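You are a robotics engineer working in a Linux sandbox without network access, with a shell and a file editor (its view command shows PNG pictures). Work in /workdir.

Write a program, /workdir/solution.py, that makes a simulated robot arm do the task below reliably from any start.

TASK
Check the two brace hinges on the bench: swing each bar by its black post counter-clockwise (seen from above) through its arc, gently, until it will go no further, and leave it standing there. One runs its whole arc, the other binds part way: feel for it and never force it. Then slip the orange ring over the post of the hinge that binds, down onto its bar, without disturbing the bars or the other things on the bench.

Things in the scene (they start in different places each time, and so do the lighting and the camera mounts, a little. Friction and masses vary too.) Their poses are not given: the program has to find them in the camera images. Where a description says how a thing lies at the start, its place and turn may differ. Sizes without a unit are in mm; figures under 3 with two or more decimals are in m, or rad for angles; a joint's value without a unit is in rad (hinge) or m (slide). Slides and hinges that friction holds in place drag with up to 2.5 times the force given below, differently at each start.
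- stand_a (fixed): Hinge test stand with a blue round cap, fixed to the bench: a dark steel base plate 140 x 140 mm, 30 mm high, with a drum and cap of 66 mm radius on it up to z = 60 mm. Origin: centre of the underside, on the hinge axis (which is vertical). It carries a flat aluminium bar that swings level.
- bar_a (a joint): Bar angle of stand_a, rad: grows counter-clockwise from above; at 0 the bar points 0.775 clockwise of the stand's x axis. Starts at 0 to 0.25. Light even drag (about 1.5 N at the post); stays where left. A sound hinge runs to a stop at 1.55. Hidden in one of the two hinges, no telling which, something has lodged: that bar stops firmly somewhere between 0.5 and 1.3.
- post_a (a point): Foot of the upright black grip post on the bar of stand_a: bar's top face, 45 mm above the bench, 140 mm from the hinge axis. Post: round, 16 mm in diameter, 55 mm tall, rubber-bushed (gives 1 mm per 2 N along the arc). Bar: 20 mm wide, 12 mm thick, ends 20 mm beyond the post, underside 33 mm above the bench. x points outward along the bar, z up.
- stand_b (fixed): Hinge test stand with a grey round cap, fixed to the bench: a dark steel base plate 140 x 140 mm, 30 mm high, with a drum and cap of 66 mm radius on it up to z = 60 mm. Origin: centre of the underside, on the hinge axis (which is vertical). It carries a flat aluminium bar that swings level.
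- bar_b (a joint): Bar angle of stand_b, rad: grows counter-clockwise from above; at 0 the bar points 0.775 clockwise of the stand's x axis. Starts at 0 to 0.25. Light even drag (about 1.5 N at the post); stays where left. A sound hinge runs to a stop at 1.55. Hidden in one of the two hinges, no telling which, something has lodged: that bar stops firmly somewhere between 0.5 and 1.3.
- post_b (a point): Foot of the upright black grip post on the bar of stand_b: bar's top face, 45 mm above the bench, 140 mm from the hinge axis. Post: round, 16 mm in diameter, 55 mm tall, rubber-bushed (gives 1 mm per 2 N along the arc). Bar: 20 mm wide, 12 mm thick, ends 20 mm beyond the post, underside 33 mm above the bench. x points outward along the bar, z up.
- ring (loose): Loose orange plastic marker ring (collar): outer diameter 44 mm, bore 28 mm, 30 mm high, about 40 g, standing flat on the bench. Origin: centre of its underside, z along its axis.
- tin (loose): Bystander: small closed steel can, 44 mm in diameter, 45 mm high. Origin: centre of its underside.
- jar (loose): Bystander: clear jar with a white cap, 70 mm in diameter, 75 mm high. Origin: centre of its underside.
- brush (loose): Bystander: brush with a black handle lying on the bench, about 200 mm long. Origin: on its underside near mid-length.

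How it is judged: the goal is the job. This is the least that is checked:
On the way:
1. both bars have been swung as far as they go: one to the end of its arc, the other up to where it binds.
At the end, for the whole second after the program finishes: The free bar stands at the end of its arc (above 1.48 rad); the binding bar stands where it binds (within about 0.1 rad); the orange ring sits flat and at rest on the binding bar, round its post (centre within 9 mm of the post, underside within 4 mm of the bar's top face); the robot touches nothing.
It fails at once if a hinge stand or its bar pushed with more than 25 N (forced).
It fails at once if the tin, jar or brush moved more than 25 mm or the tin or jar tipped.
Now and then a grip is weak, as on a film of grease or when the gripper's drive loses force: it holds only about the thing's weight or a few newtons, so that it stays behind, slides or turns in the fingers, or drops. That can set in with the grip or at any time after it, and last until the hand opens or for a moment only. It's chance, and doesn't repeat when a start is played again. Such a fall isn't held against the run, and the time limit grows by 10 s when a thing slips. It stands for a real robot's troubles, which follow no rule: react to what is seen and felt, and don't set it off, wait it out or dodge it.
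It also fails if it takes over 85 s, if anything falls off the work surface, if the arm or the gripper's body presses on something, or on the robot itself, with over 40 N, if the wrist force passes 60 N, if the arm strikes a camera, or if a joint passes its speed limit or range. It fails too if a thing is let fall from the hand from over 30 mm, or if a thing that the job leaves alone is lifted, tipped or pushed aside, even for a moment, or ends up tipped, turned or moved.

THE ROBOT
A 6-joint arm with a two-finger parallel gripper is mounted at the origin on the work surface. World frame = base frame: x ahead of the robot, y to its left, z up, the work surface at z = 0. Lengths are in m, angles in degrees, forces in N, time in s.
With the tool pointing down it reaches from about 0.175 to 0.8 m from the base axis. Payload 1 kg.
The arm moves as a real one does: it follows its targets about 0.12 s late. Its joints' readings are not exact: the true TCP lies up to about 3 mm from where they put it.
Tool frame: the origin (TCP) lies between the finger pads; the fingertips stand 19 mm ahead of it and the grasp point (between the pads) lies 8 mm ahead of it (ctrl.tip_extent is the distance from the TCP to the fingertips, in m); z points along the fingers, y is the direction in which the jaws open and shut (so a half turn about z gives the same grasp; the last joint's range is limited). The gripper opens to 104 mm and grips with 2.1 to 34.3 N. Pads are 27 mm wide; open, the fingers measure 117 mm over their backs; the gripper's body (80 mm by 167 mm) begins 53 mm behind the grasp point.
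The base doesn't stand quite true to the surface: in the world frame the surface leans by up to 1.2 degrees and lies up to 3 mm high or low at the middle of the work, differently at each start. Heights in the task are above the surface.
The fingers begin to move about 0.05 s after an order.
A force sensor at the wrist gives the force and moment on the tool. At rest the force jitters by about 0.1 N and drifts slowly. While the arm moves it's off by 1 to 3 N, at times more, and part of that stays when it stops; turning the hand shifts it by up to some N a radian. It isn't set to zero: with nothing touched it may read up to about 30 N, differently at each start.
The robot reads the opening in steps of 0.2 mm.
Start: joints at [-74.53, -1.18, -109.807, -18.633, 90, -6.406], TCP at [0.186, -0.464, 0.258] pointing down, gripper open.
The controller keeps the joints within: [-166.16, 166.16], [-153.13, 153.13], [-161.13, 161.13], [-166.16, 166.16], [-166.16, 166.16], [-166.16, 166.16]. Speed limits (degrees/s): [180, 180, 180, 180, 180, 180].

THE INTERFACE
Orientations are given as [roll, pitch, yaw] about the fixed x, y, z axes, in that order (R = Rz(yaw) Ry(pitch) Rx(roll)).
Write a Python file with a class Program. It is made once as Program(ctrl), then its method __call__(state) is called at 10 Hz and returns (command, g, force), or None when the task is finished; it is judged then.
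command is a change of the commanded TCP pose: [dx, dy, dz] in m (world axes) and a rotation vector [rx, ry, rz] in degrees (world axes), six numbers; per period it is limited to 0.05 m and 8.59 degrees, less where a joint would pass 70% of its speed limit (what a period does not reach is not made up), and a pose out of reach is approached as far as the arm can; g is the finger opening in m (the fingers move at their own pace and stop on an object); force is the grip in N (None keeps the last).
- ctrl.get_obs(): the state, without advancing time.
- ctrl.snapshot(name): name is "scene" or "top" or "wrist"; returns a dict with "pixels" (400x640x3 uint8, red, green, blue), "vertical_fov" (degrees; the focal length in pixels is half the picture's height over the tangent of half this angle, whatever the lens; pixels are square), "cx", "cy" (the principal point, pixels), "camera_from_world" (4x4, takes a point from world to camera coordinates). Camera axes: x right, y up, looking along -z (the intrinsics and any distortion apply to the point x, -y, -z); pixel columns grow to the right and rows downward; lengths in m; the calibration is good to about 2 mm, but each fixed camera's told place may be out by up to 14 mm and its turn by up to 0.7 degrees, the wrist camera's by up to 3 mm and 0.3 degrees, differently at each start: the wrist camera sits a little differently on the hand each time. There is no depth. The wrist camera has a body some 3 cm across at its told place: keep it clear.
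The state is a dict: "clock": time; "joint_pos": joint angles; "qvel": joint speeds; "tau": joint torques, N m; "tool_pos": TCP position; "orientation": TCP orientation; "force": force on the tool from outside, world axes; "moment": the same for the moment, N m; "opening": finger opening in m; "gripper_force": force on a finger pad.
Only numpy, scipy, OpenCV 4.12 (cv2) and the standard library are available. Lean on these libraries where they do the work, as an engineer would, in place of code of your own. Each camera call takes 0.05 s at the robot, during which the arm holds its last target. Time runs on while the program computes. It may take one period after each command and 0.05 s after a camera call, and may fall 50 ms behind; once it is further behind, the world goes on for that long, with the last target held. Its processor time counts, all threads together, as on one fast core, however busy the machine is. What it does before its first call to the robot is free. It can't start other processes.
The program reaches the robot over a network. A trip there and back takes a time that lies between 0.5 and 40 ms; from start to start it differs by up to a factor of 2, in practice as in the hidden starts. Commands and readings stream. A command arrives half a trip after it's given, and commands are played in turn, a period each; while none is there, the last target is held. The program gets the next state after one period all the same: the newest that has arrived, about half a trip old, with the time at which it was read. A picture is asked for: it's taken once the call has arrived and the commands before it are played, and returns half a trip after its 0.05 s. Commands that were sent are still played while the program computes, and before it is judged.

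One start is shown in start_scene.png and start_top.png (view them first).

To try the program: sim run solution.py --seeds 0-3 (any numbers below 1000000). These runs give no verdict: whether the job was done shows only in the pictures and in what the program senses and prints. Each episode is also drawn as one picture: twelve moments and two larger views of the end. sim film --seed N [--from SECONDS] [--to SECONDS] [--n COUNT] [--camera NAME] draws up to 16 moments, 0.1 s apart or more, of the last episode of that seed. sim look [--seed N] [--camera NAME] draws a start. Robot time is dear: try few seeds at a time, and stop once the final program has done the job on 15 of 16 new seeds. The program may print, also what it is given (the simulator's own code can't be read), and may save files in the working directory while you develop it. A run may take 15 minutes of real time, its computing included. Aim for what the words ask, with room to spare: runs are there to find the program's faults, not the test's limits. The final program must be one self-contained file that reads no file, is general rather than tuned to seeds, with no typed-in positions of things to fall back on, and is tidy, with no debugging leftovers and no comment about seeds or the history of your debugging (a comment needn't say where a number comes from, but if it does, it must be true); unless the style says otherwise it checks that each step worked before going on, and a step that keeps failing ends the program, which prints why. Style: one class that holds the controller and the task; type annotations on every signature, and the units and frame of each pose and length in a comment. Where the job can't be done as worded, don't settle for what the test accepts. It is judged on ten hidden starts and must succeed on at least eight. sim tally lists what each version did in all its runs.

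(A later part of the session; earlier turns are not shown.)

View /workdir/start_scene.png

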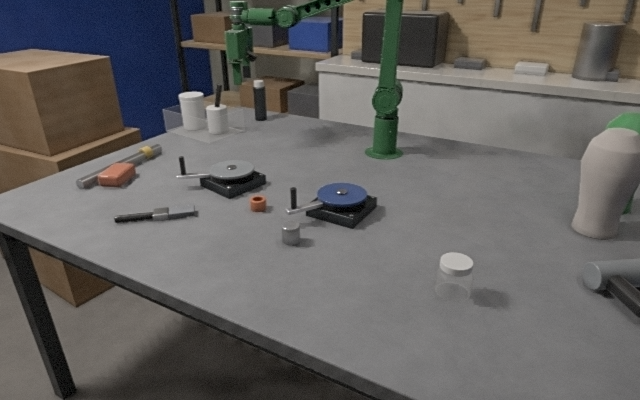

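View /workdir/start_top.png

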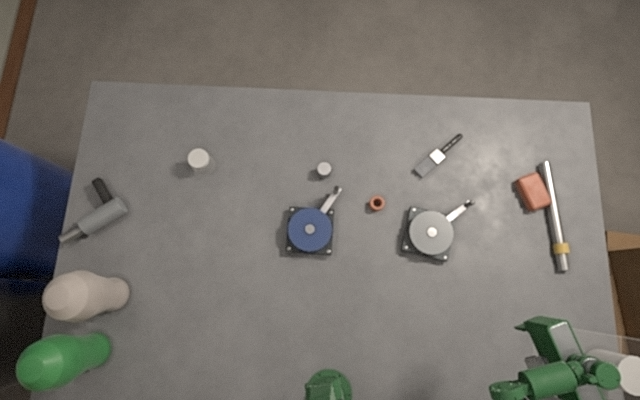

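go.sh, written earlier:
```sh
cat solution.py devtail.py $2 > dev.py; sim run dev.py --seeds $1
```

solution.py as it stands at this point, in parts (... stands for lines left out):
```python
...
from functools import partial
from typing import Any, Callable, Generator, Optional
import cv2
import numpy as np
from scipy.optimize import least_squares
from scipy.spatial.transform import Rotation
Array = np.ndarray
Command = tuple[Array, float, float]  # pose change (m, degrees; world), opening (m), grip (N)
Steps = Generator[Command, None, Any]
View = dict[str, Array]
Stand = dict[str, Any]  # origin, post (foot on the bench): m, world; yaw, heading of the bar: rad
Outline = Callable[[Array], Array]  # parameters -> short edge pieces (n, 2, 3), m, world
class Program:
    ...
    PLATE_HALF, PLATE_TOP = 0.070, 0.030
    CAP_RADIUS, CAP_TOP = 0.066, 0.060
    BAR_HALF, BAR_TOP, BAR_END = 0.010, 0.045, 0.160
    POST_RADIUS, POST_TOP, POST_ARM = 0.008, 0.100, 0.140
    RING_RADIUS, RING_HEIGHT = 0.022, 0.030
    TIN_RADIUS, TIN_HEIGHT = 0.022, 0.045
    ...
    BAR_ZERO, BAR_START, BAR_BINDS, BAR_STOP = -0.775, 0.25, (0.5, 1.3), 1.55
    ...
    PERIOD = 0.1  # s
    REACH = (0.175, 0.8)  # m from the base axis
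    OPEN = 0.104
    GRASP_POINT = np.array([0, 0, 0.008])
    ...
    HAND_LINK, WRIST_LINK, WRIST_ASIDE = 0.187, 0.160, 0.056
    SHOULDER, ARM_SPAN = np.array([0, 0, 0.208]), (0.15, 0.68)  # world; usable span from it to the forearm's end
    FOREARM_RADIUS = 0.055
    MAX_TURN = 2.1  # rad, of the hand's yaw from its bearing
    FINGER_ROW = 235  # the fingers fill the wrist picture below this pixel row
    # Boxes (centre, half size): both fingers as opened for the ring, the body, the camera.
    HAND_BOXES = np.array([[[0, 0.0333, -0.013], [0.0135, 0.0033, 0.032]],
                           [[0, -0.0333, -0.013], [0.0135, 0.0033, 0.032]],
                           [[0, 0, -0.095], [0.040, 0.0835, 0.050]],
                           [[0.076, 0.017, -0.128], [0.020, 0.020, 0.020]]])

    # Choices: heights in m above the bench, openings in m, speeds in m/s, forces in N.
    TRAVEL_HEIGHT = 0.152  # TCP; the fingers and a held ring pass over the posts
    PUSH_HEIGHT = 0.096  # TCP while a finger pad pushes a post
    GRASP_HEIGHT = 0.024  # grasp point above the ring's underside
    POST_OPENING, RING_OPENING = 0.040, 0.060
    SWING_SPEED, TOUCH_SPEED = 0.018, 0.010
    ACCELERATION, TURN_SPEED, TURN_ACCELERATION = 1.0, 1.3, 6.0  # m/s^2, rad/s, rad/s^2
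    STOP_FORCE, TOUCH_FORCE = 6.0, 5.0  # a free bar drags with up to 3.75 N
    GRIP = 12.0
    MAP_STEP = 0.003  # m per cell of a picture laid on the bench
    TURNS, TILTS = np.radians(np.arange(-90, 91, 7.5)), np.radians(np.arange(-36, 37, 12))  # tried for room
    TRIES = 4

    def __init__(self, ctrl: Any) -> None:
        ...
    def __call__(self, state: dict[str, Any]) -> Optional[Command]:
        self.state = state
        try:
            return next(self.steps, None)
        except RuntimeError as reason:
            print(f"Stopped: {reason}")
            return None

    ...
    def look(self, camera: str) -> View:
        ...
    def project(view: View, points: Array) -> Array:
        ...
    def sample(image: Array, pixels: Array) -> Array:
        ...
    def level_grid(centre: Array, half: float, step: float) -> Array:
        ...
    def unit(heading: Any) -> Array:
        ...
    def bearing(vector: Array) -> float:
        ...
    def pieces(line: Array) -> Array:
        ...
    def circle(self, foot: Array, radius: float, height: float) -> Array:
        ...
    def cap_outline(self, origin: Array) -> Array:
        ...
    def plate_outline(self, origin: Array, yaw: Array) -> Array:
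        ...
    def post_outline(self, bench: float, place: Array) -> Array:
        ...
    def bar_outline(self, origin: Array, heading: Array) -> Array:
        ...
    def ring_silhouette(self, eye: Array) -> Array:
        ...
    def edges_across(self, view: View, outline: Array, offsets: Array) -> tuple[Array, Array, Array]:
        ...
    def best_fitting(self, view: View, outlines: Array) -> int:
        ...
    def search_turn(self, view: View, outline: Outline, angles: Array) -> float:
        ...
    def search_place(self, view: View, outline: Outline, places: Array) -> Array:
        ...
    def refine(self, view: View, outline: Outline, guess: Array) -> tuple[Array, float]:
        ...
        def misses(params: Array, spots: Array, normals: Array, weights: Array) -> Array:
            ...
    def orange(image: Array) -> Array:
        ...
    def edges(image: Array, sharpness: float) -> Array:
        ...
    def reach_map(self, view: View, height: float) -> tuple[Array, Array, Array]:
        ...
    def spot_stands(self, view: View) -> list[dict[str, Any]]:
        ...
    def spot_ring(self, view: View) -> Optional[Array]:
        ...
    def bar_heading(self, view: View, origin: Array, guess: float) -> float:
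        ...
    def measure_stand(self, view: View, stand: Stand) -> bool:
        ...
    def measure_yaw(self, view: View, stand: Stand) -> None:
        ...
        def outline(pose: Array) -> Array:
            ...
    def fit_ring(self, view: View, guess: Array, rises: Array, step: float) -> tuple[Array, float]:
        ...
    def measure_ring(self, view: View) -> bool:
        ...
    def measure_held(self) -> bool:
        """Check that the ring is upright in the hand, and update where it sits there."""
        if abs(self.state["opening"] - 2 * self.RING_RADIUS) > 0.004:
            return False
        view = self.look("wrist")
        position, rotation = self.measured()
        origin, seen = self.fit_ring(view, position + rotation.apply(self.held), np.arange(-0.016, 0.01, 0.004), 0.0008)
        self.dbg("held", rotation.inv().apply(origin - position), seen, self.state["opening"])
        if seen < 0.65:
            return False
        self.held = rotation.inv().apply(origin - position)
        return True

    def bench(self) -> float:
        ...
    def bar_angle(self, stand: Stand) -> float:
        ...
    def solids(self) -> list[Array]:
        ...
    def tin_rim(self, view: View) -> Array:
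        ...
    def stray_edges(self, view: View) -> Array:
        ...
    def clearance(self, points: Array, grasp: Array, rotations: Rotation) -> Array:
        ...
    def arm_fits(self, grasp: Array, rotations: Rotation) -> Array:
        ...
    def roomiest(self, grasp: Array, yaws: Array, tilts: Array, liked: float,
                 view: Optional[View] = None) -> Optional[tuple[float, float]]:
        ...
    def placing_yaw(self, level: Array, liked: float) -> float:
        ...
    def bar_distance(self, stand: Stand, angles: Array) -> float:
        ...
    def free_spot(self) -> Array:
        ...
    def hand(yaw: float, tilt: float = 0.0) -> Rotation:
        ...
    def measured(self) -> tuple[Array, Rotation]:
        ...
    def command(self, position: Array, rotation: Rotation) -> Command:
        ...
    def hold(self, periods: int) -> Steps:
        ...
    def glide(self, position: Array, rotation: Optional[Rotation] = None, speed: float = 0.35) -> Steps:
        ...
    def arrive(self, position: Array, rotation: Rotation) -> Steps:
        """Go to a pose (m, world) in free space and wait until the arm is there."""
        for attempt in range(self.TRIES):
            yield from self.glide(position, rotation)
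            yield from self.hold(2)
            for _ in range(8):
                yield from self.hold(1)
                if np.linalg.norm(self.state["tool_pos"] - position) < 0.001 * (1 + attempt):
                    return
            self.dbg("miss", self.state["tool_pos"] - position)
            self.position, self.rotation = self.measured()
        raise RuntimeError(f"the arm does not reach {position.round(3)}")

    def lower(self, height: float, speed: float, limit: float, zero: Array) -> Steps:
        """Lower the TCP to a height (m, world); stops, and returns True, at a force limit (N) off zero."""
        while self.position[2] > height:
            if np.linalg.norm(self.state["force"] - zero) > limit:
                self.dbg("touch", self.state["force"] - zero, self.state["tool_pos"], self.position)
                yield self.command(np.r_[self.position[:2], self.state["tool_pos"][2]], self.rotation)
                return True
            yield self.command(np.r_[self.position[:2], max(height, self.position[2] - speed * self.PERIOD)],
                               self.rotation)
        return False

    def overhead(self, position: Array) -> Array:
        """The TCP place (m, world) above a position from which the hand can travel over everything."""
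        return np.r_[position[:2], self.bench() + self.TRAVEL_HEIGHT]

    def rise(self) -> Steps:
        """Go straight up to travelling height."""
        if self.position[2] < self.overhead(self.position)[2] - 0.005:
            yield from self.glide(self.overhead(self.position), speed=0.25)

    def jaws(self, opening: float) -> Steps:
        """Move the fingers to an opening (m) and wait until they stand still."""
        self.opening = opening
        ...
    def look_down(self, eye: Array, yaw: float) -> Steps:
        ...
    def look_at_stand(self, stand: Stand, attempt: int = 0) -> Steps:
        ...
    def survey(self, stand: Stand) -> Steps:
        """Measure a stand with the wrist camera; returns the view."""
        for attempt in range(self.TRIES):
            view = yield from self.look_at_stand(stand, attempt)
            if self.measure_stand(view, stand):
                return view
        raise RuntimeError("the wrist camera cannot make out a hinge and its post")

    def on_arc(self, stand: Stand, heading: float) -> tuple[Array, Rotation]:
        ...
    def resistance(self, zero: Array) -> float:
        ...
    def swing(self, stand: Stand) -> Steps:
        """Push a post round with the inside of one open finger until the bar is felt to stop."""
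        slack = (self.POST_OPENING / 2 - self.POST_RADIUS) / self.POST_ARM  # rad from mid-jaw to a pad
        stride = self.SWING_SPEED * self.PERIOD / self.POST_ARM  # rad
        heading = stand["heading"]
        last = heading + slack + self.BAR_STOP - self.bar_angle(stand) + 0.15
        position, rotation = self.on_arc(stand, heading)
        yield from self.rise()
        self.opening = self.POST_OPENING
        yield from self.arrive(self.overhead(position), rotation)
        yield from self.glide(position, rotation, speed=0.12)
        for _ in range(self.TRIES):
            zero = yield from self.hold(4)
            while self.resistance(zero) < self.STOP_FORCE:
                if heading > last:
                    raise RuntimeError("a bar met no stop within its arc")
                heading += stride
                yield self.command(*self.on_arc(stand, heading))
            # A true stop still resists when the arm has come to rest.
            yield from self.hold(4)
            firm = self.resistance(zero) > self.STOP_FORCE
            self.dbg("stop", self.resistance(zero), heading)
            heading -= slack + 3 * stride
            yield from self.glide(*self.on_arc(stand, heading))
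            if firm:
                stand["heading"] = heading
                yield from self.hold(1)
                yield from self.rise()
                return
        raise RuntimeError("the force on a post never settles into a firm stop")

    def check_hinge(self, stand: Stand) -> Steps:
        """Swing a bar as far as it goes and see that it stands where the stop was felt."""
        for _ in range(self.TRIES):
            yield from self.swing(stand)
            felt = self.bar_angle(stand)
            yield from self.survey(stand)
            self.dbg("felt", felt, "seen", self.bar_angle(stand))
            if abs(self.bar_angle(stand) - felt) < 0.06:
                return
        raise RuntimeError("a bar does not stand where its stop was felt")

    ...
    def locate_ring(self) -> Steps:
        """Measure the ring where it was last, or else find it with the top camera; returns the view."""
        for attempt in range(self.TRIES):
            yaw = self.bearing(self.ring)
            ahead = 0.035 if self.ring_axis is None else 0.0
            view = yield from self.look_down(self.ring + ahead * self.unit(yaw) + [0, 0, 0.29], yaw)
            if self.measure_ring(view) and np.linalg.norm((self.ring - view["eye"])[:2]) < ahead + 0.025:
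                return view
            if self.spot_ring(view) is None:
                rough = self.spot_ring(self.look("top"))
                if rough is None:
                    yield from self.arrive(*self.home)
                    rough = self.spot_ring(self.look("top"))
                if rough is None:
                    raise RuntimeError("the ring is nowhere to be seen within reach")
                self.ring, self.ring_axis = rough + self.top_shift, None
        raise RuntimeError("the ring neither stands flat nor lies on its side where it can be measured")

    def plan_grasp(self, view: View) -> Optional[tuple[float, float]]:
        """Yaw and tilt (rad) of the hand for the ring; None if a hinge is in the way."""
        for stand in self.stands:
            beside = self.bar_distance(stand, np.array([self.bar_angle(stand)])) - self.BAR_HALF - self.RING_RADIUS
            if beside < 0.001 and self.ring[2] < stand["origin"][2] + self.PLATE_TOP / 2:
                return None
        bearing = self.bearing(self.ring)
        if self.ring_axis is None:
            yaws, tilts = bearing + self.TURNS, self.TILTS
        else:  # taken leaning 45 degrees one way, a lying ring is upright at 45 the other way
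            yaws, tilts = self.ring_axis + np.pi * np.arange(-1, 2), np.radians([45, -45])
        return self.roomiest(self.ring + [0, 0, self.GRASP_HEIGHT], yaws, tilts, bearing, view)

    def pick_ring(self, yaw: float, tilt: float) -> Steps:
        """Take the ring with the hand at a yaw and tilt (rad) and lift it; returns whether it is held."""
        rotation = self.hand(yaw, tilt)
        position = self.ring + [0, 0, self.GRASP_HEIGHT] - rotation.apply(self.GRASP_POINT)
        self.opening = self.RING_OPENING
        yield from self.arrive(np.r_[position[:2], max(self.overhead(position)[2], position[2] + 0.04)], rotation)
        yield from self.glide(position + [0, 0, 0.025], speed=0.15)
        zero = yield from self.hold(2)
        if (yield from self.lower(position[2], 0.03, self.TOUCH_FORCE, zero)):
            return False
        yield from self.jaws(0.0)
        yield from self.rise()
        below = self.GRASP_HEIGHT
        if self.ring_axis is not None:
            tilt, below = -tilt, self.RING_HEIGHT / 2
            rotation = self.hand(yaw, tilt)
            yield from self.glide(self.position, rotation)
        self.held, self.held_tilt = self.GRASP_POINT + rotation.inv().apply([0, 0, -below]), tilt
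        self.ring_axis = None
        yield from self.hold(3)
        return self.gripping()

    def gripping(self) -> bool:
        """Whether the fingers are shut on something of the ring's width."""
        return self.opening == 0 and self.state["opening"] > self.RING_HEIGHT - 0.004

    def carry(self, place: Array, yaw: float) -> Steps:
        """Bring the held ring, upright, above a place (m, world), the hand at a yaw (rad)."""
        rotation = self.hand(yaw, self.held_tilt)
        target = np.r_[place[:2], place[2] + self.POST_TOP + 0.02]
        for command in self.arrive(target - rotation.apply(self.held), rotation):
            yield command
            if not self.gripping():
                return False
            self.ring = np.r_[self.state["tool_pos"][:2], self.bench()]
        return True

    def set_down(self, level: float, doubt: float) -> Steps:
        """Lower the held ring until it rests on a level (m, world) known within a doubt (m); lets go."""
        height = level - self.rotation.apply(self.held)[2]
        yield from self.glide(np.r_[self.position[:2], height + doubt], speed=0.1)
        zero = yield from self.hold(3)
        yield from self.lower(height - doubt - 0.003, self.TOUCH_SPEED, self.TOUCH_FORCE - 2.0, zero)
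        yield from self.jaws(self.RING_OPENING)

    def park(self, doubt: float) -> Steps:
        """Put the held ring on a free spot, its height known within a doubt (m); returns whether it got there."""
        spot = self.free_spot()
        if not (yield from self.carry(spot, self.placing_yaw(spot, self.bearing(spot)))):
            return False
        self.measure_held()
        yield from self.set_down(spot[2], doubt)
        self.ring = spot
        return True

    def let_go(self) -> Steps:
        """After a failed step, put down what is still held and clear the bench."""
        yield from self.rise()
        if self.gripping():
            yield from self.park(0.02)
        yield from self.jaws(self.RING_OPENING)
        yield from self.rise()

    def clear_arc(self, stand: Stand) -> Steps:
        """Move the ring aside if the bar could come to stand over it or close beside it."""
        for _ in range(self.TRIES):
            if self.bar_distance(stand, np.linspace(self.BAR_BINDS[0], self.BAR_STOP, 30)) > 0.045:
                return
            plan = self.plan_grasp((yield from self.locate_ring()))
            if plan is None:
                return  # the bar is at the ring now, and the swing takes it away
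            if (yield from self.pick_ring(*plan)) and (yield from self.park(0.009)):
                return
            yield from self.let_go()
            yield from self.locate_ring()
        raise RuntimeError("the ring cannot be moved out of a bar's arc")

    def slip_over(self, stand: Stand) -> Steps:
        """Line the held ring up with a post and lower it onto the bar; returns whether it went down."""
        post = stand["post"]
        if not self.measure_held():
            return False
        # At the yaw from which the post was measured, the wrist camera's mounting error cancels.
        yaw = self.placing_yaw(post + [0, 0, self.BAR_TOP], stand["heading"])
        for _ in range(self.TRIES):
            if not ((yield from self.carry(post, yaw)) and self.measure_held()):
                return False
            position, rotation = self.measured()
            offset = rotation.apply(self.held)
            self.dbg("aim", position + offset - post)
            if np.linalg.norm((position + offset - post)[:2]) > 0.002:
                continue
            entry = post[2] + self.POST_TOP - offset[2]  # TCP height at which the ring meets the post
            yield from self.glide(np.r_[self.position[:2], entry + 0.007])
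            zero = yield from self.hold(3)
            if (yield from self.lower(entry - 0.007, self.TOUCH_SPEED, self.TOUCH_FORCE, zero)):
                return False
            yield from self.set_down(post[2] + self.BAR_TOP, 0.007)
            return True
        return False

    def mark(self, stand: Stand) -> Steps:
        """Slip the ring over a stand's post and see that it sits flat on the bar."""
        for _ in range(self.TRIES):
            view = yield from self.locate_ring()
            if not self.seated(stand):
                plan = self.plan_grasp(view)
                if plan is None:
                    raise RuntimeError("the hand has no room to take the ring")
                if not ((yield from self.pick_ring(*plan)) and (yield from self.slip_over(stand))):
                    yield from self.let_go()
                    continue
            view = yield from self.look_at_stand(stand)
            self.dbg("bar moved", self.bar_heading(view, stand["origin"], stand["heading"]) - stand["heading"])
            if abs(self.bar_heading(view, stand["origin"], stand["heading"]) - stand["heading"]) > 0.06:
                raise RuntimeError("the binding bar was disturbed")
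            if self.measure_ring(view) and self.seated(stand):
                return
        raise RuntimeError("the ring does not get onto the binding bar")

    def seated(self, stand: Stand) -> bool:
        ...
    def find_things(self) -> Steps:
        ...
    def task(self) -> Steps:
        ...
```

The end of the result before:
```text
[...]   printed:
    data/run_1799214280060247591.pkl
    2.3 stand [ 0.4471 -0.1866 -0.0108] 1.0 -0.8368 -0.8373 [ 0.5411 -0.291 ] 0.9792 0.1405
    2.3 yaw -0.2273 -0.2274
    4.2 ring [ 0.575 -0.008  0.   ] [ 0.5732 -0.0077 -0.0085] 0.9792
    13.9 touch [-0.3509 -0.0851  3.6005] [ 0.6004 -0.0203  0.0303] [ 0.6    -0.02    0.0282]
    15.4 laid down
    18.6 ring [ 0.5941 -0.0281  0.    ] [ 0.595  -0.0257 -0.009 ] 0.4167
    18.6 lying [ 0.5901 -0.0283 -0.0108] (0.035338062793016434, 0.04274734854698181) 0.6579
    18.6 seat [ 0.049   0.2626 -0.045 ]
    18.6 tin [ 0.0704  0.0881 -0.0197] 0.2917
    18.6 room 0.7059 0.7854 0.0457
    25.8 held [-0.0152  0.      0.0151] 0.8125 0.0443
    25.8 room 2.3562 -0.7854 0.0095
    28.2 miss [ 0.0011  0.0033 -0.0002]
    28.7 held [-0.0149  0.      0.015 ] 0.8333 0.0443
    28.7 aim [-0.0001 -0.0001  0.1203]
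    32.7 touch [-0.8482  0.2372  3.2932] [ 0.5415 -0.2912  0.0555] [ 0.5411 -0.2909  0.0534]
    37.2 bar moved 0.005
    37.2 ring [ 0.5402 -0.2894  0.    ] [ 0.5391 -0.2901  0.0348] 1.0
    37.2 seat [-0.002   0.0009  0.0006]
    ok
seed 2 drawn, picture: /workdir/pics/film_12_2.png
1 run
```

```bash
cd /workdir; python3 - <<'E'
s=open('solution.py').read()
def rep(a,b):
    global s
    assert a in s,a; s=s.replace(a,b)
def sub(a,b,new):
    global s
    i=s.index(a); j=s.index(b,i) if b else len(s); s=s[:i]+new+s[j:]
rep("TRAVEL_HEIGHT = 0.152","TRAVEL_HEIGHT = 0.157"); rep("place[2] + self.POST_TOP + 0.02]","place[2] + self.POST_TOP + 0.025]")
rep("np.arange(-0.016, 0.01, 0.004), 0.0008","np.arange(-0.02, 0.01, 0.004), 0.0008")
rep("    SWING_SPEED, TOUCH_SPEED = 0.018, 0.010","    RING_SHUT = 0.034  # squeezes the ring, yet stays clear of a post if the ring is lost\n    SWING_SPEED, APPROACH_SPEED, TOUCH_SPEED = 0.018, 0.030, 0.010")
rep("STOP_FORCE, TOUCH_FORCE = 6.0, 5.0","STOP_FORCE, BLOCK_FORCE, TOUCH_FORCE = 6.0, 5.0, 3.0")
rep("yield from self.jaws(0.0)","yield from self.jaws(self.RING_SHUT)")
rep("self.lower(position[2], 0.03, self.TOUCH_FORCE, zero)","self.lower(position[2], self.APPROACH_SPEED, self.BLOCK_FORCE, zero)")
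rep("self.TOUCH_SPEED, self.TOUCH_FORCE, zero)","self.TOUCH_SPEED, self.BLOCK_FORCE, zero)")
rep('return self.opening == 0 and self.state["opening"] > self.RING_HEIGHT - 0.004','return self.opening == self.RING_SHUT and self.state["opening"] > self.RING_SHUT + 0.003')
sub("    def lower","    def overhead",'''    def lower(self, height: float, speed: float, limit: float, zero: Array) -> Steps:
        """Lower the TCP to a height (m, world) at a speed (m/s).

        Stops short and returns True if the wrist force is a limit off its zero (N, world) or the ring is lost.
        """
        held = self.gripping()
        while self.position[2] > height:
            if np.linalg.norm(self.state["force"] - zero) > limit or held != self.gripping():
                self.dbg("touch", self.state["force"] - zero, self.state["tool_pos"], self.position)
                if not self.gripping():
                    self.opening = self.RING_OPENING
                yield self.command(np.r_[self.position[:2], self.state["tool_pos"][2]], self.rotation)
                return True
            next_height = max(height, self.position[2] - speed * self.PERIOD)
            yield self.command(np.r_[self.position[:2], next_height], self.rotation)
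        return False

''')
sub("    def set_down","    def clear_arc",'''    def set_down(self, level: float, doubt: float) -> Steps:
        """Stand the held ring on a level (m, world) known within a doubt (m); returns whether it got there."""
        height = level - self.rotation.apply(self.held)[2]
        yield from self.glide(np.r_[self.position[:2], min(self.position[2], height + 0.05)], speed=0.15)
        zero = yield from self.hold(3)
        if not self.gripping() or (yield from self.lower(height + doubt, self.APPROACH_SPEED, self.BLOCK_FORCE, zero)):
            return False
        yield from self.lower(height - doubt, self.TOUCH_SPEED, self.TOUCH_FORCE, zero)
        yield from self.jaws(self.RING_OPENING)
        return True

    def park(self) -> Steps:
        """Put the held ring on a free spot of the bench; returns whether it got there."""
        spot = self.free_spot()
        if not (yield from self.carry(spot, self.placing_yaw(spot, self.bearing(spot)))):
            return False
        return (yield from self.set_down(spot[2], 0.010 if self.measure_held() else 0.020))

    def recover(self) -> Steps:
        """After a failed step with the ring, put down what is still held and lift the hand clear."""
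        print(f"At {self.state['clock']:.1f} s the ring was {'not where it should be' if self.gripping() else 'lost'}"
              ": trying again.")
        for _ in range(self.TRIES):
            if not self.gripping():
                yield from self.jaws(self.RING_OPENING)
                yield from self.rise()
                return
            yield from self.rise()
            yield from self.park()
        raise RuntimeError("the ring cannot be put down")

''')
s=s.replace("self.let_go()","self.recover()").replace("self.park(0.009)","self.park()")
rep('''            yield from self.set_down(post[2] + self.BAR_TOP, 0.007)
            return True
''','''            return (yield from self.set_down(post[2] + self.BAR_TOP, 0.008))
''')
rep('''        """Measure the ring where it was last, or else find it with the top camera; returns the view."""''','''        """Measure the ring where it was last, or else where the top camera shows it.

        Returns the wrist view; None if the ring shows neither standing flat nor lying on its side.
        """''')
rep('''        for attempt in range(self.TRIES):
            yaw = self.bearing(self.ring)''','''        for _ in range(self.TRIES):
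            yaw = self.bearing(self.ring)''')
rep('''        raise RuntimeError("the ring neither stands flat nor lies on its side where it can be measured")''',"        return None")
rep('''    def plan_grasp(self, view: View) -> Optional[tuple[float, float]]:
        """Yaw and tilt (rad) of the hand for the ring; None if a hinge is in the way."""
''','''    def plan_grasp(self, view: Optional[View]) -> Optional[tuple[float, float]]:
        """Yaw and tilt (rad) of the hand for the ring; None if it is unmeasured or something is in the way."""
        if view is None:
            return None
''')
rep("            if not self.seated(stand):\n","            if view is None or not self.seated(stand):\n")
rep('"the hand has no room to take the ring"','"the ring lies where it cannot be measured or taken"')
open('src.py','w').write(s)
E
cat > build.sh <<'E'
grep -v 'self\.dbg(' src.py > solution.py
E
sed -i 's/cat solution.py/cat src.py/' go.sh; sh build.sh; cat solution.py; awk 'length>120{print FILENAME": "FNR}' solution.py
```

```text
"""Check two brace hinges by feel and mark the one that binds with the orange ring.

Lengths are in m, angles in rad, forces in N and poses in the world (base) frame,
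unless a comment says otherwise. A heading is measured from the world x axis,
counter-clockwise seen from above.
"""
from functools import partial
from typing import Any, Callable, Generator, Optional

import cv2
import numpy as np
from scipy.optimize import least_squares
from scipy.spatial.transform import Rotation

Array = np.ndarray
Command = tuple[Array, float, float]  # pose change (m, degrees; world), opening (m), grip (N)
Steps = Generator[Command, None, Any]
View = dict[str, Array]
Stand = dict[str, Any]  # origin, post (foot on the bench): m, world; yaw, heading of the bar: rad
Outline = Callable[[Array], Array]  # parameters -> short edge pieces (n, 2, 3), m, world


class Program:
    # Things: sizes in m, heights above the bench.
    PLATE_HALF, PLATE_TOP = 0.070, 0.030
    CAP_RADIUS, CAP_TOP = 0.066, 0.060
    BAR_HALF, BAR_TOP, BAR_END = 0.010, 0.045, 0.160
    POST_RADIUS, POST_TOP, POST_ARM = 0.008, 0.100, 0.140
    RING_RADIUS, RING_HEIGHT = 0.022, 0.030
    TIN_RADIUS, TIN_HEIGHT = 0.022, 0.045
    # Bar angles, rad: zero (from the stand's x axis), latest start, where it may bind, end stop.
    BAR_ZERO, BAR_START, BAR_BINDS, BAR_STOP = -0.775, 0.25, (0.5, 1.3), 1.55

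    # Robot: lengths in m, tool frame.
    PERIOD = 0.1  # s
    REACH = (0.175, 0.8)  # m from the base axis
    OPEN = 0.104
    GRASP_POINT = np.array([0, 0, 0.008])
    # Links: TCP to joint 5, joint 5 to the forearm's end, joint 5 aside of the base axis.
    HAND_LINK, WRIST_LINK, WRIST_ASIDE = 0.187, 0.160, 0.056
    SHOULDER, ARM_SPAN = np.array([0, 0, 0.208]), (0.15, 0.68)  # world; usable span from it to the forearm's end
    FOREARM_RADIUS = 0.055
    MAX_TURN = 2.1  # rad, of the hand's yaw from its bearing
    FINGER_ROW = 235  # the fingers fill the wrist picture below this pixel row
    # Boxes (centre, half size): both fingers as opened for the ring, the body, the camera.
    HAND_BOXES = np.array([[[0, 0.0333, -0.013], [0.0135, 0.0033, 0.032]],
                           [[0, -0.0333, -0.013], [0.0135, 0.0033, 0.032]],
                           [[0, 0, -0.095], [0.040, 0.0835, 0.050]],
                           [[0.076, 0.017, -0.128], [0.020, 0.020, 0.020]]])

    # Choices: heights in m above the bench, openings in m, speeds in m/s, forces in N.
    TRAVEL_HEIGHT = 0.157  # TCP; the fingers and a held ring pass over the posts
    PUSH_HEIGHT = 0.096  # TCP while a finger pad pushes a post
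    GRASP_HEIGHT = 0.024  # grasp point above the ring's underside
    POST_OPENING, RING_OPENING = 0.040, 0.060
    RING_SHUT = 0.034  # squeezes the ring, yet stays clear of a post if the ring is lost
    SWING_SPEED, APPROACH_SPEED, TOUCH_SPEED = 0.018, 0.030, 0.010
    ACCELERATION, TURN_SPEED, TURN_ACCELERATION = 1.0, 1.3, 6.0  # m/s^2, rad/s, rad/s^2
    STOP_FORCE, BLOCK_FORCE, TOUCH_FORCE = 6.0, 5.0, 3.0  # a free bar drags with up to 3.75 N
    GRIP = 12.0
    MAP_STEP = 0.003  # m per cell of a picture laid on the bench
    TURNS, TILTS = np.radians(np.arange(-90, 91, 7.5)), np.radians(np.arange(-36, 37, 12))  # tried for room
    TRIES = 4

    def __init__(self, ctrl: Any) -> None:
        self.ctrl = ctrl
        self.state = ctrl.get_obs()
        self.position, self.rotation = self.home = self.measured()  # commanded TCP pose (m, world)
        self.opening = self.OPEN
        self.top = self.look("top")  # the bench before the arm comes in
        self.camera = self.rotation.inv().apply(self.look("wrist")["eye"] - self.position)  # m, tool frame
        self.top_shift = np.zeros(3)  # from top-camera places to wrist-camera places (m, world)
        self.stands: list[Stand] = []
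        self.ring = np.zeros(3)  # the ring's origin as last seen (m, world)
        self.ring_axis: Optional[float] = None  # heading of its axis if it lies on its side
        self.held = np.zeros(3)  # the held ring's origin (m, tool frame)
        self.held_tilt = 0.0  # tilt of the hand at which the held ring is upright
        self.steps = self.task()

    def __call__(self, state: dict[str, Any]) -> Optional[Command]:
        self.state = state
        try:
            return next(self.steps, None)
        except RuntimeError as reason:
            print(f"Stopped: {reason}")
            return None

    # ------------------------------------------------------------------ pictures

    def look(self, camera: str) -> View:
        """Take a picture; 'matrix' maps world points (m) to pixels, 'eye' is in m, world."""
        shot = self.ctrl.snapshot(camera)
        pixels, extrinsic = np.asarray(shot["pixels"]), np.asarray(shot["camera_from_world"])
        focal = pixels.shape[0] / 2 / np.tan(np.radians(shot["vertical_fov"]) / 2)
        intrinsic = np.array([[focal, 0, shot["cx"]], [0, focal, shot["cy"]], [0, 0, 1]])
        return {"image": cv2.GaussianBlur(pixels.astype(np.float32), (0, 0), 0.8),
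                "matrix": intrinsic @ np.diag([1, -1, -1]) @ extrinsic[:3],
                "eye": np.linalg.inv(extrinsic)[:3, 3]}

    @staticmethod
    def project(view: View, points: Array) -> Array:
        """Pixels (..., 2) of world points (..., 3), m."""
        rays = points @ view["matrix"][:, :3].T + view["matrix"][:, 3]
        return rays[..., :2] / rays[..., 2:]

    @staticmethod
    def sample(image: Array, pixels: Array) -> Array:
        """The image's values at a table of pixels (rows, columns, 2)."""
        return cv2.remap(image, pixels.astype(np.float32), None, cv2.INTER_LINEAR,
                         borderMode=cv2.BORDER_REPLICATE)

    @staticmethod
    def level_grid(centre: Array, half: float, step: float) -> Array:
        """Level square of points (n, n, 3) round a centre; all in m, world."""
        ticks = np.arange(-round(half / step), round(half / step) + 1) * step
        return centre + np.stack(np.meshgrid(ticks, ticks, [0.0], indexing="ij"), -1)[:, :, 0]

    @staticmethod
    def unit(heading: Any) -> Array:
        """Level unit vectors (..., 3), world axes, for headings in rad."""
        return np.stack([np.cos(heading), np.sin(heading), np.zeros_like(heading)], -1)

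    @staticmethod
    def bearing(vector: Array) -> float:
        """Heading (rad) of a vector in world axes; for a point, its heading from the base."""
        return float(np.arctan2(vector[1], vector[0]))

    @staticmethod
    def pieces(line: Array) -> Array:
        """Cut a polyline (n, 3) into edge pieces (n - 1, 2, 3)."""
        return np.stack([line[:-1], line[1:]], 1)

    def circle(self, foot: Array, radius: float, height: float) -> Array:
        """Level circle at a height (m) over a foot point (m, world)."""
        return self.pieces(foot + [0, 0, height] + radius * self.unit(np.linspace(0, 2 * np.pi, 49)))

    def cap_outline(self, origin: Array) -> Array:
        """Rim of the cap of a stand at an origin (m, world)."""
        return self.circle(origin, self.CAP_RADIUS, self.CAP_TOP)

    def plate_outline(self, origin: Array, yaw: Array) -> Array:
        """Upper edges of the plate of a stand at an origin (m, world), turned by yaw (rad)."""
        corners = np.sqrt(2) * self.PLATE_HALF * self.unit(yaw[0] + np.pi / 4 + np.pi / 2 * np.arange(5))
        line = np.linspace(corners[:-1], corners[1:], 16, endpoint=False, axis=1).reshape(-1, 3)
        return self.pieces(origin + [0, 0, self.PLATE_TOP] + line)

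    def post_outline(self, bench: float, place: Array) -> Array:
        """Upper rim of a post at (x, y) on a bench at a height; m, world."""
        return self.circle(np.array([*place, bench]), self.POST_RADIUS, self.POST_TOP)

    def bar_outline(self, origin: Array, heading: Array) -> Array:
        """Long edges and post of the bar of a stand at an origin (m, world); heading in rad."""
        along, across = self.unit(heading[0]), self.unit(heading[0] + np.pi / 2)
        axis = origin + [0, 0, self.BAR_TOP] + np.linspace(self.CAP_RADIUS, self.BAR_END, 49)[:, None] * along
        post = self.post_outline(origin[2], (origin + self.POST_ARM * along)[:2])[::2]
        return np.concatenate([self.pieces(axis + side * self.BAR_HALF * across) for side in (-1, 1)] + [post])

    def ring_silhouette(self, eye: Array) -> Array:
        """Outer silhouette of an upright ring from an eye point; both in m from the ring's origin."""
        rim = self.circle(np.zeros(3), self.RING_RADIUS, self.RING_HEIGHT)
        middle = rim.mean(1)[:, :2]
        rim[np.sum(middle * (eye[:2] - middle), 1) > 0, :, 2] = 0  # where the wall shows, it is the lower rim
        return rim

    def edges_across(self, view: View, outline: Array, offsets: Array) -> tuple[Array, Array, Array]:
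        """Pixel, normal and colour slope at offsets (pixels) along the normal, for each edge piece."""
        ends = self.project(view, outline)
        middle, normal = ends.mean(1), (ends[:, 1] - ends[:, 0])[:, ::-1] * [1, -1]
        normal /= np.linalg.norm(normal, axis=1, keepdims=True)
        spots = middle[:, None] + offsets[:, None] * normal[:, None]
        ahead, behind = (self.sample(view["image"], spots + side * normal[:, None]) for side in (0.7, -0.7))
        return middle, normal, np.abs(ahead - behind).max(2)

    def best_fitting(self, view: View, outlines: Array) -> int:
        """Index of the outline (m, world) that lies best on the picture's edges."""
        slopes = [self.edges_across(view, part.reshape(-1, 2, 3), np.zeros(1))[2]
                  for part in np.array_split(outlines, outlines.size // 100000 + 1)]
        return int(np.sqrt(np.concatenate(slopes)).reshape(len(outlines), -1).mean(1).argmax())

    def search_turn(self, view: View, outline: Outline, angles: Array) -> float:
        """The angle (rad) at which an outline fits best."""
        return float(angles[self.best_fitting(view, np.array([outline(angle) for angle in angles[:, None]]))])

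    def search_place(self, view: View, outline: Outline, places: Array) -> Array:
        """The place (m, world) at which an outline fits best."""
        places = places.reshape(-1, 3)
        return places[self.best_fitting(view, outline(np.zeros(3))[::2] + places[:, None, None])]

    def refine(self, view: View, outline: Outline, guess: Array) -> tuple[Array, float]:
        """Fit an outline to the edges near it; also gives the share of it that lies on an edge."""
        def misses(params: Array, spots: Array, normals: Array, weights: Array) -> Array:
            return weights * np.sum((self.project(view, outline(params)).mean(1) - spots) * normals, 1)

        for window in (6.0, 4.0, 2.5):  # pixels
            offsets = np.arange(-window, window + 0.1, 0.25)
            middle, normal, slope = self.edges_across(view, outline(guess), offsets)
            best = slope.argmax(1)
            seen = (slope.max(1) > 4) & (best > 0) & (best < len(offsets) - 1)
            found = (middle + offsets[best, None] * normal, normal, seen.astype(float))
            fit = least_squares(misses, guess, args=found, loss="cauchy", f_scale=0.7, x_scale="jac", max_nfev=12)
            guess = fit.x
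        return guess, float(np.mean(seen & (np.abs(fit.fun) < 1.2)))

    @staticmethod
    def orange(image: Array) -> Array:
        """Mask of the orange pixels."""
        hsv = cv2.cvtColor(image.astype(np.uint8), cv2.COLOR_RGB2HSV)
        return cv2.inRange(hsv, (2, 105, 45), (17, 255, 255))

    @staticmethod
    def edges(image: Array, sharpness: float) -> Array:
        """Mask of the edges of at least a sharpness (Canny's upper threshold)."""
        return cv2.Canny(image.astype(np.uint8), 0.65 * sharpness, sharpness, L2gradient=True)

    # ------------------------------------------------------------------ finding things

    def reach_map(self, view: View, height: float) -> tuple[Array, Array, Array]:
        """The picture laid on a level plane (m, world): its points, colours and what is in reach."""
        points = self.level_grid(np.array([0, 0, height]), self.REACH[1], self.MAP_STEP)
        points = points[points[:, 0, 0] > 0]
        distance = np.linalg.norm(points[..., :2], axis=2)
        return (points, self.sample(view["image"], self.project(view, points)),
                (distance > self.REACH[0]) & (distance < self.REACH[1]))

    def spot_stands(self, view: View) -> list[dict[str, Any]]:
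        """Rough origin (m, world) and bar heading (rad) of both stands, from the top camera."""
        points, colours, in_reach = self.reach_map(view, self.CAP_TOP - 0.015)
        patch = self.level_grid(np.zeros(3), 0.105, self.MAP_STEP)
        off_cap = np.linalg.norm(patch, axis=2) > self.CAP_RADIUS
        brightness = np.pad(np.log(colours.max(2) + 10), len(patch) // 2, mode="edge")
        yaws = np.linspace(0, np.pi / 2, 12, endpoint=False)
        scores = []
        for yaw in yaws:
            on_plate = np.abs(patch @ self.unit(yaw + np.array([0, np.pi / 2])).T).max(2) < self.PLATE_HALF
            template = 1 - (on_plate & off_cap).astype(np.float32)
            scores.append(cv2.matchTemplate(brightness, template, cv2.TM_CCOEFF_NORMED) * in_reach)
        scores = np.array(scores)
        stands = []
        for _ in range(2):
            turn, row, column = np.unravel_index(scores.argmax(), scores.shape)
            if scores[turn, row, column] < 0.25:
                raise RuntimeError("the top camera does not show two hinge stands")
            origin = points[row, column] * [1, 1, 0]
            starts = np.arange(-0.1, self.BAR_START + 0.1, 0.015)
            headings = yaws[turn] + self.BAR_ZERO + np.add.outer(np.pi / 2 * np.arange(-2, 2), starts)
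            heading = self.search_turn(view, partial(self.bar_outline, origin), headings.ravel())
            stands.append({"origin": origin, "yaw": heading - self.BAR_ZERO - self.BAR_START / 2, "heading": heading})
            scores[:, np.linalg.norm(points - points[row, column], axis=2) < 2 * self.PLATE_HALF] = 0
        return stands

    def spot_ring(self, view: View) -> Optional[Array]:
        """Rough origin (m, world) of the ring: the orange patch in reach that is nearest its size."""
        points, colours, in_reach = self.reach_map(view, self.RING_HEIGHT)
        count, labels = cv2.connectedComponents(self.orange(colours))
        best, least = None, 0.02
        for label in range(1, count):
            patch = points[labels == label][:, :2].astype(np.float32)
            centre, radius = cv2.minEnclosingCircle(patch)
            if len(patch) > 30 and in_reach[labels == label].all() and abs(radius - self.RING_RADIUS) < least:
                best, least = np.array([*centre, 0.0]), abs(radius - self.RING_RADIUS)
        return best

    def bar_heading(self, view: View, origin: Array, guess: float) -> float:
        """Heading (rad), near a guess, of the bar of the stand at an origin (m, world)."""
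        return self.search_turn(view, partial(self.bar_outline, origin), guess + np.arange(-0.35, 0.35, 0.005))
< truncated lines 266-524 >
...   for _ in range(15):
            before = self.state["opening"]
            yield from self.hold(1)
            if abs(self.state["opening"] - before) < 0.0003:
                return

    def look_down(self, eye: Array, yaw: float) -> Steps:
        """Bring the wrist camera to a point (m, world), the hand at a heading (rad); returns its view."""
        rotation = self.hand(yaw)
        yield from self.rise()
        self.opening = self.OPEN
        yield from self.glide(eye - rotation.apply(self.camera), rotation)
        yield from self.hold(3)
        return self.look("wrist")

    # ------------------------------------------------------------------ the hinges

    def look_at_stand(self, stand: Stand, attempt: int = 0) -> Steps:
        """Wrist view from above a post, the cap showing between the fingers; each attempt differs a little."""
        yaw = stand["heading"] + 0.1 * attempt
        eye = (stand["origin"] + self.POST_ARM * self.unit(stand["heading"])
               + 0.012 * self.unit(yaw - np.pi / 2) + [0, 0, 0.32 + 0.015 * attempt])
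        return (yield from self.look_down(eye, yaw))

    def survey(self, stand: Stand) -> Steps:
        """Measure a stand with the wrist camera; returns the view."""
        for attempt in range(self.TRIES):
            view = yield from self.look_at_stand(stand, attempt)
            if self.measure_stand(view, stand):
                return view
        raise RuntimeError("the wrist camera cannot make out a hinge and its post")

    def on_arc(self, stand: Stand, heading: float) -> tuple[Array, Rotation]:
        """TCP pose (m, world) on the post's arc at a heading (rad), the jaws along the arc."""
        return stand["origin"] + self.POST_ARM * self.unit(heading) + [0, 0, self.PUSH_HEIGHT], self.hand(heading)

    def resistance(self, zero: Array) -> float:
        """Force (N) against the pushing finger, from the pads or from the wrist (zero: N, world)."""
        wrist = (self.state["force"] - zero) @ self.rotation.apply([0, 1, 0])
        # The pad reading is the mean over both pads; the wrist reading is off by some N in motion.
        return max(2 * self.state["gripper_force"], wrist - 2.0)

    def swing(self, stand: Stand) -> Steps:
        """Push a post round with the inside of one open finger until the bar is felt to stop."""
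        slack = (self.POST_OPENING / 2 - self.POST_RADIUS) / self.POST_ARM  # rad from mid-jaw to a pad
        stride = self.SWING_SPEED * self.PERIOD / self.POST_ARM  # rad
        heading = stand["heading"]
        last = heading + slack + self.BAR_STOP - self.bar_angle(stand) + 0.15
        position, rotation = self.on_arc(stand, heading)
        yield from self.rise()
        self.opening = self.POST_OPENING
        yield from self.arrive(self.overhead(position), rotation)
        yield from self.glide(position, rotation, speed=0.12)
        for _ in range(self.TRIES):
            zero = yield from self.hold(4)
            while self.resistance(zero) < self.STOP_FORCE:
                if heading > last:
                    raise RuntimeError("a bar met no stop within its arc")
                heading += stride
                yield self.command(*self.on_arc(stand, heading))
            # A true stop still resists when the arm has come to rest.
            yield from self.hold(4)
            firm = self.resistance(zero) > self.STOP_FORCE
            heading -= slack + 3 * stride
            yield from self.glide(*self.on_arc(stand, heading))
            if firm:
                stand["heading"] = heading
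                yield from self.hold(1)
                yield from self.rise()
                return
        raise RuntimeError("the force on a post never settles into a firm stop")

    def check_hinge(self, stand: Stand) -> Steps:
        """Swing a bar as far as it goes and see that it stands where the stop was felt."""
        for _ in range(self.TRIES):
            yield from self.swing(stand)
            felt = self.bar_angle(stand)
            yield from self.survey(stand)
            if abs(self.bar_angle(stand) - felt) < 0.06:
                return
        raise RuntimeError("a bar does not stand where its stop was felt")

    # ------------------------------------------------------------------ the ring

    def locate_ring(self) -> Steps:
        """Measure the ring where it was last, or else where the top camera shows it.

        Returns the wrist view; None if the ring shows neither standing flat nor lying on its side.
        """
        for _ in range(self.TRIES):
            yaw = self.bearing(self.ring)
            ahead = 0.035 if self.ring_axis is None else 0.0
            view = yield from self.look_down(self.ring + ahead * self.unit(yaw) + [0, 0, 0.29], yaw)
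            if self.measure_ring(view) and np.linalg.norm((self.ring - view["eye"])[:2]) < ahead + 0.025:
                return view
            if self.spot_ring(view) is None:
                rough = self.spot_ring(self.look("top"))
                if rough is None:
                    yield from self.arrive(*self.home)
                    rough = self.spot_ring(self.look("top"))
                if rough is None:
                    raise RuntimeError("the ring is nowhere to be seen within reach")
                self.ring, self.ring_axis = rough + self.top_shift, None
        return None

    def plan_grasp(self, view: Optional[View]) -> Optional[tuple[float, float]]:
        """Yaw and tilt (rad) of the hand for the ring; None if it is unmeasured or something is in the way."""
        if view is None:
            return None
        for stand in self.stands:
            beside = self.bar_distance(stand, np.array([self.bar_angle(stand)])) - self.BAR_HALF - self.RING_RADIUS
            if beside < 0.001 and self.ring[2] < stand["origin"][2] + self.PLATE_TOP / 2:
                return None
        bearing = self.bearing(self.ring)
        if self.ring_axis is None:
            yaws, tilts = bearing + self.TURNS, self.TILTS
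        else:  # taken leaning 45 degrees one way, a lying ring is upright at 45 the other way
            yaws, tilts = self.ring_axis + np.pi * np.arange(-1, 2), np.radians([45, -45])
        return self.roomiest(self.ring + [0, 0, self.GRASP_HEIGHT], yaws, tilts, bearing, view)

    def pick_ring(self, yaw: float, tilt: float) -> Steps:
        """Take the ring with the hand at a yaw and tilt (rad) and lift it; returns whether it is held."""
        rotation = self.hand(yaw, tilt)
        position = self.ring + [0, 0, self.GRASP_HEIGHT] - rotation.apply(self.GRASP_POINT)
        self.opening = self.RING_OPENING
        yield from self.arrive(np.r_[position[:2], max(self.overhead(position)[2], position[2] + 0.04)], rotation)
        yield from self.glide(position + [0, 0, 0.025], speed=0.15)
        zero = yield from self.hold(2)
        if (yield from self.lower(position[2], self.APPROACH_SPEED, self.BLOCK_FORCE, zero)):
            return False
        yield from self.jaws(self.RING_SHUT)
        yield from self.rise()
        below = self.GRASP_HEIGHT
        if self.ring_axis is not None:
            tilt, below = -tilt, self.RING_HEIGHT / 2
            rotation = self.hand(yaw, tilt)
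            yield from self.glide(self.position, rotation)
        self.held, self.held_tilt = self.GRASP_POINT + rotation.inv().apply([0, 0, -below]), tilt
        self.ring_axis = None
        yield from self.hold(3)
        return self.gripping()

    def gripping(self) -> bool:
        """Whether the fingers are shut on something of the ring's width."""
        return self.opening == self.RING_SHUT and self.state["opening"] > self.RING_SHUT + 0.003

    def carry(self, place: Array, yaw: float) -> Steps:
        """Bring the held ring, upright, above a place (m, world), the hand at a yaw (rad)."""
        rotation = self.hand(yaw, self.held_tilt)
        target = np.r_[place[:2], place[2] + self.POST_TOP + 0.025]
        for command in self.arrive(target - rotation.apply(self.held), rotation):
            yield command
            if not self.gripping():
                return False
            self.ring = np.r_[self.state["tool_pos"][:2], self.bench()]
        return True

    def set_down(self, level: float, doubt: float) -> Steps:
        """Stand the held ring on a level (m, world) known within a doubt (m); returns whether it got there."""
        height = level - self.rotation.apply(self.held)[2]
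        yield from self.glide(np.r_[self.position[:2], min(self.position[2], height + 0.05)], speed=0.15)
        zero = yield from self.hold(3)
        if not self.gripping() or (yield from self.lower(height + doubt, self.APPROACH_SPEED, self.BLOCK_FORCE, zero)):
            return False
        yield from self.lower(height - doubt, self.TOUCH_SPEED, self.TOUCH_FORCE, zero)
        yield from self.jaws(self.RING_OPENING)
        return True

    def park(self) -> Steps:
        """Put the held ring on a free spot of the bench; returns whether it got there."""
        spot = self.free_spot()
        if not (yield from self.carry(spot, self.placing_yaw(spot, self.bearing(spot)))):
            return False
        return (yield from self.set_down(spot[2], 0.010 if self.measure_held() else 0.020))

    def recover(self) -> Steps:
        """After a failed step with the ring, put down what is still held and lift the hand clear."""
        print(f"At {self.state['clock']:.1f} s the ring was {'not where it should be' if self.gripping() else 'lost'}"
              ": trying again.")
        for _ in range(self.TRIES):
            if not self.gripping():
                yield from self.jaws(self.RING_OPENING)
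                yield from self.rise()
                return
            yield from self.rise()
            yield from self.park()
        raise RuntimeError("the ring cannot be put down")

    def clear_arc(self, stand: Stand) -> Steps:
        """Move the ring aside if the bar could come to stand over it or close beside it."""
        for _ in range(self.TRIES):
            if self.bar_distance(stand, np.linspace(self.BAR_BINDS[0], self.BAR_STOP, 30)) > 0.045:
                return
            plan = self.plan_grasp((yield from self.locate_ring()))
            if plan is None:
                return  # the bar is at the ring now, and the swing takes it away
            if (yield from self.pick_ring(*plan)) and (yield from self.park()):
                return
            yield from self.recover()
            yield from self.locate_ring()
        raise RuntimeError("the ring cannot be moved out of a bar's arc")

    def slip_over(self, stand: Stand) -> Steps:
        """Line the held ring up with a post and lower it onto the bar; returns whether it went down."""
        post = stand["post"]
        if not self.measure_held():
            return False
        # At the yaw from which the post was measured, the wrist camera's mounting error cancels.
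        yaw = self.placing_yaw(post + [0, 0, self.BAR_TOP], stand["heading"])
        for _ in range(self.TRIES):
            if not ((yield from self.carry(post, yaw)) and self.measure_held()):
                return False
            position, rotation = self.measured()
            offset = rotation.apply(self.held)
            if np.linalg.norm((position + offset - post)[:2]) > 0.002:
                continue
            entry = post[2] + self.POST_TOP - offset[2]  # TCP height at which the ring meets the post
            yield from self.glide(np.r_[self.position[:2], entry + 0.007])
            zero = yield from self.hold(3)
            if (yield from self.lower(entry - 0.007, self.TOUCH_SPEED, self.BLOCK_FORCE, zero)):
                return False
            return (yield from self.set_down(post[2] + self.BAR_TOP, 0.008))
        return False

    def mark(self, stand: Stand) -> Steps:
        """Slip the ring over a stand's post and see that it sits flat on the bar."""
        for _ in range(self.TRIES):
            view = yield from self.locate_ring()
            if view is None or not self.seated(stand):
                plan = self.plan_grasp(view)
                if plan is None:
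                    raise RuntimeError("the ring lies where it cannot be measured or taken")
                if not ((yield from self.pick_ring(*plan)) and (yield from self.slip_over(stand))):
                    yield from self.recover()
                    continue
            view = yield from self.look_at_stand(stand)
            if abs(self.bar_heading(view, stand["origin"], stand["heading"]) - stand["heading"]) > 0.06:
                raise RuntimeError("the binding bar was disturbed")
            if self.measure_ring(view) and self.seated(stand):
                return
        raise RuntimeError("the ring does not get onto the binding bar")

    def seated(self, stand: Stand) -> bool:
        """Whether the ring, as last seen, sits on a stand's bar round its post."""
        miss = self.ring - stand["post"] - [0, 0, self.BAR_TOP]
        return self.ring_axis is None and np.linalg.norm(miss[:2]) < 0.008 and abs(miss[2]) < 0.008

    # ------------------------------------------------------------------ the task

    def find_things(self) -> Steps:
        """Spot the stands and the ring from above, then tie those places to the nearer stand's true one."""
        self.stands = self.spot_stands(self.top)
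        if np.diff([np.linalg.norm(stand["origin"] - self.position) for stand in self.stands]) < 0:
            self.stands.reverse()
        ring = self.spot_ring(self.top)
        if ring is None:
            raise RuntimeError("the top camera does not show the ring")
        near, far = self.stands
        rough = near["origin"]
        self.measure_yaw((yield from self.survey(near)), near)
        yield from self.hold(2)
        self.position, self.rotation = self.measured()  # at the start the arm hung a little off its target
        self.top_shift = near["origin"] - rough
        far["origin"], self.ring = far["origin"] + self.top_shift, ring + self.top_shift

    def task(self) -> Steps:
        """The whole job, one command per period."""
        yield from self.find_things()
        for stand in self.stands:
            if stand is not self.stands[0]:
                self.measure_yaw((yield from self.survey(stand)), stand)
            yield from self.clear_arc(stand)
            yield from self.check_hinge(stand)
        binding, free = sorted(self.stands, key=self.bar_angle)
        angles = f"{self.bar_angle(binding):.2f} and {self.bar_angle(free):.2f} rad"
        if not self.bar_angle(binding) < (self.BAR_BINDS[1] + self.BAR_STOP) / 2 < self.bar_angle(free):
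            raise RuntimeError(f"the bars stop at {angles}: not one that binds and one that runs free")
        yield from self.mark(binding)
        print(f"Done: the bars stop at {angles}, and the ring is on the one that binds.")
solution.py: 359
```

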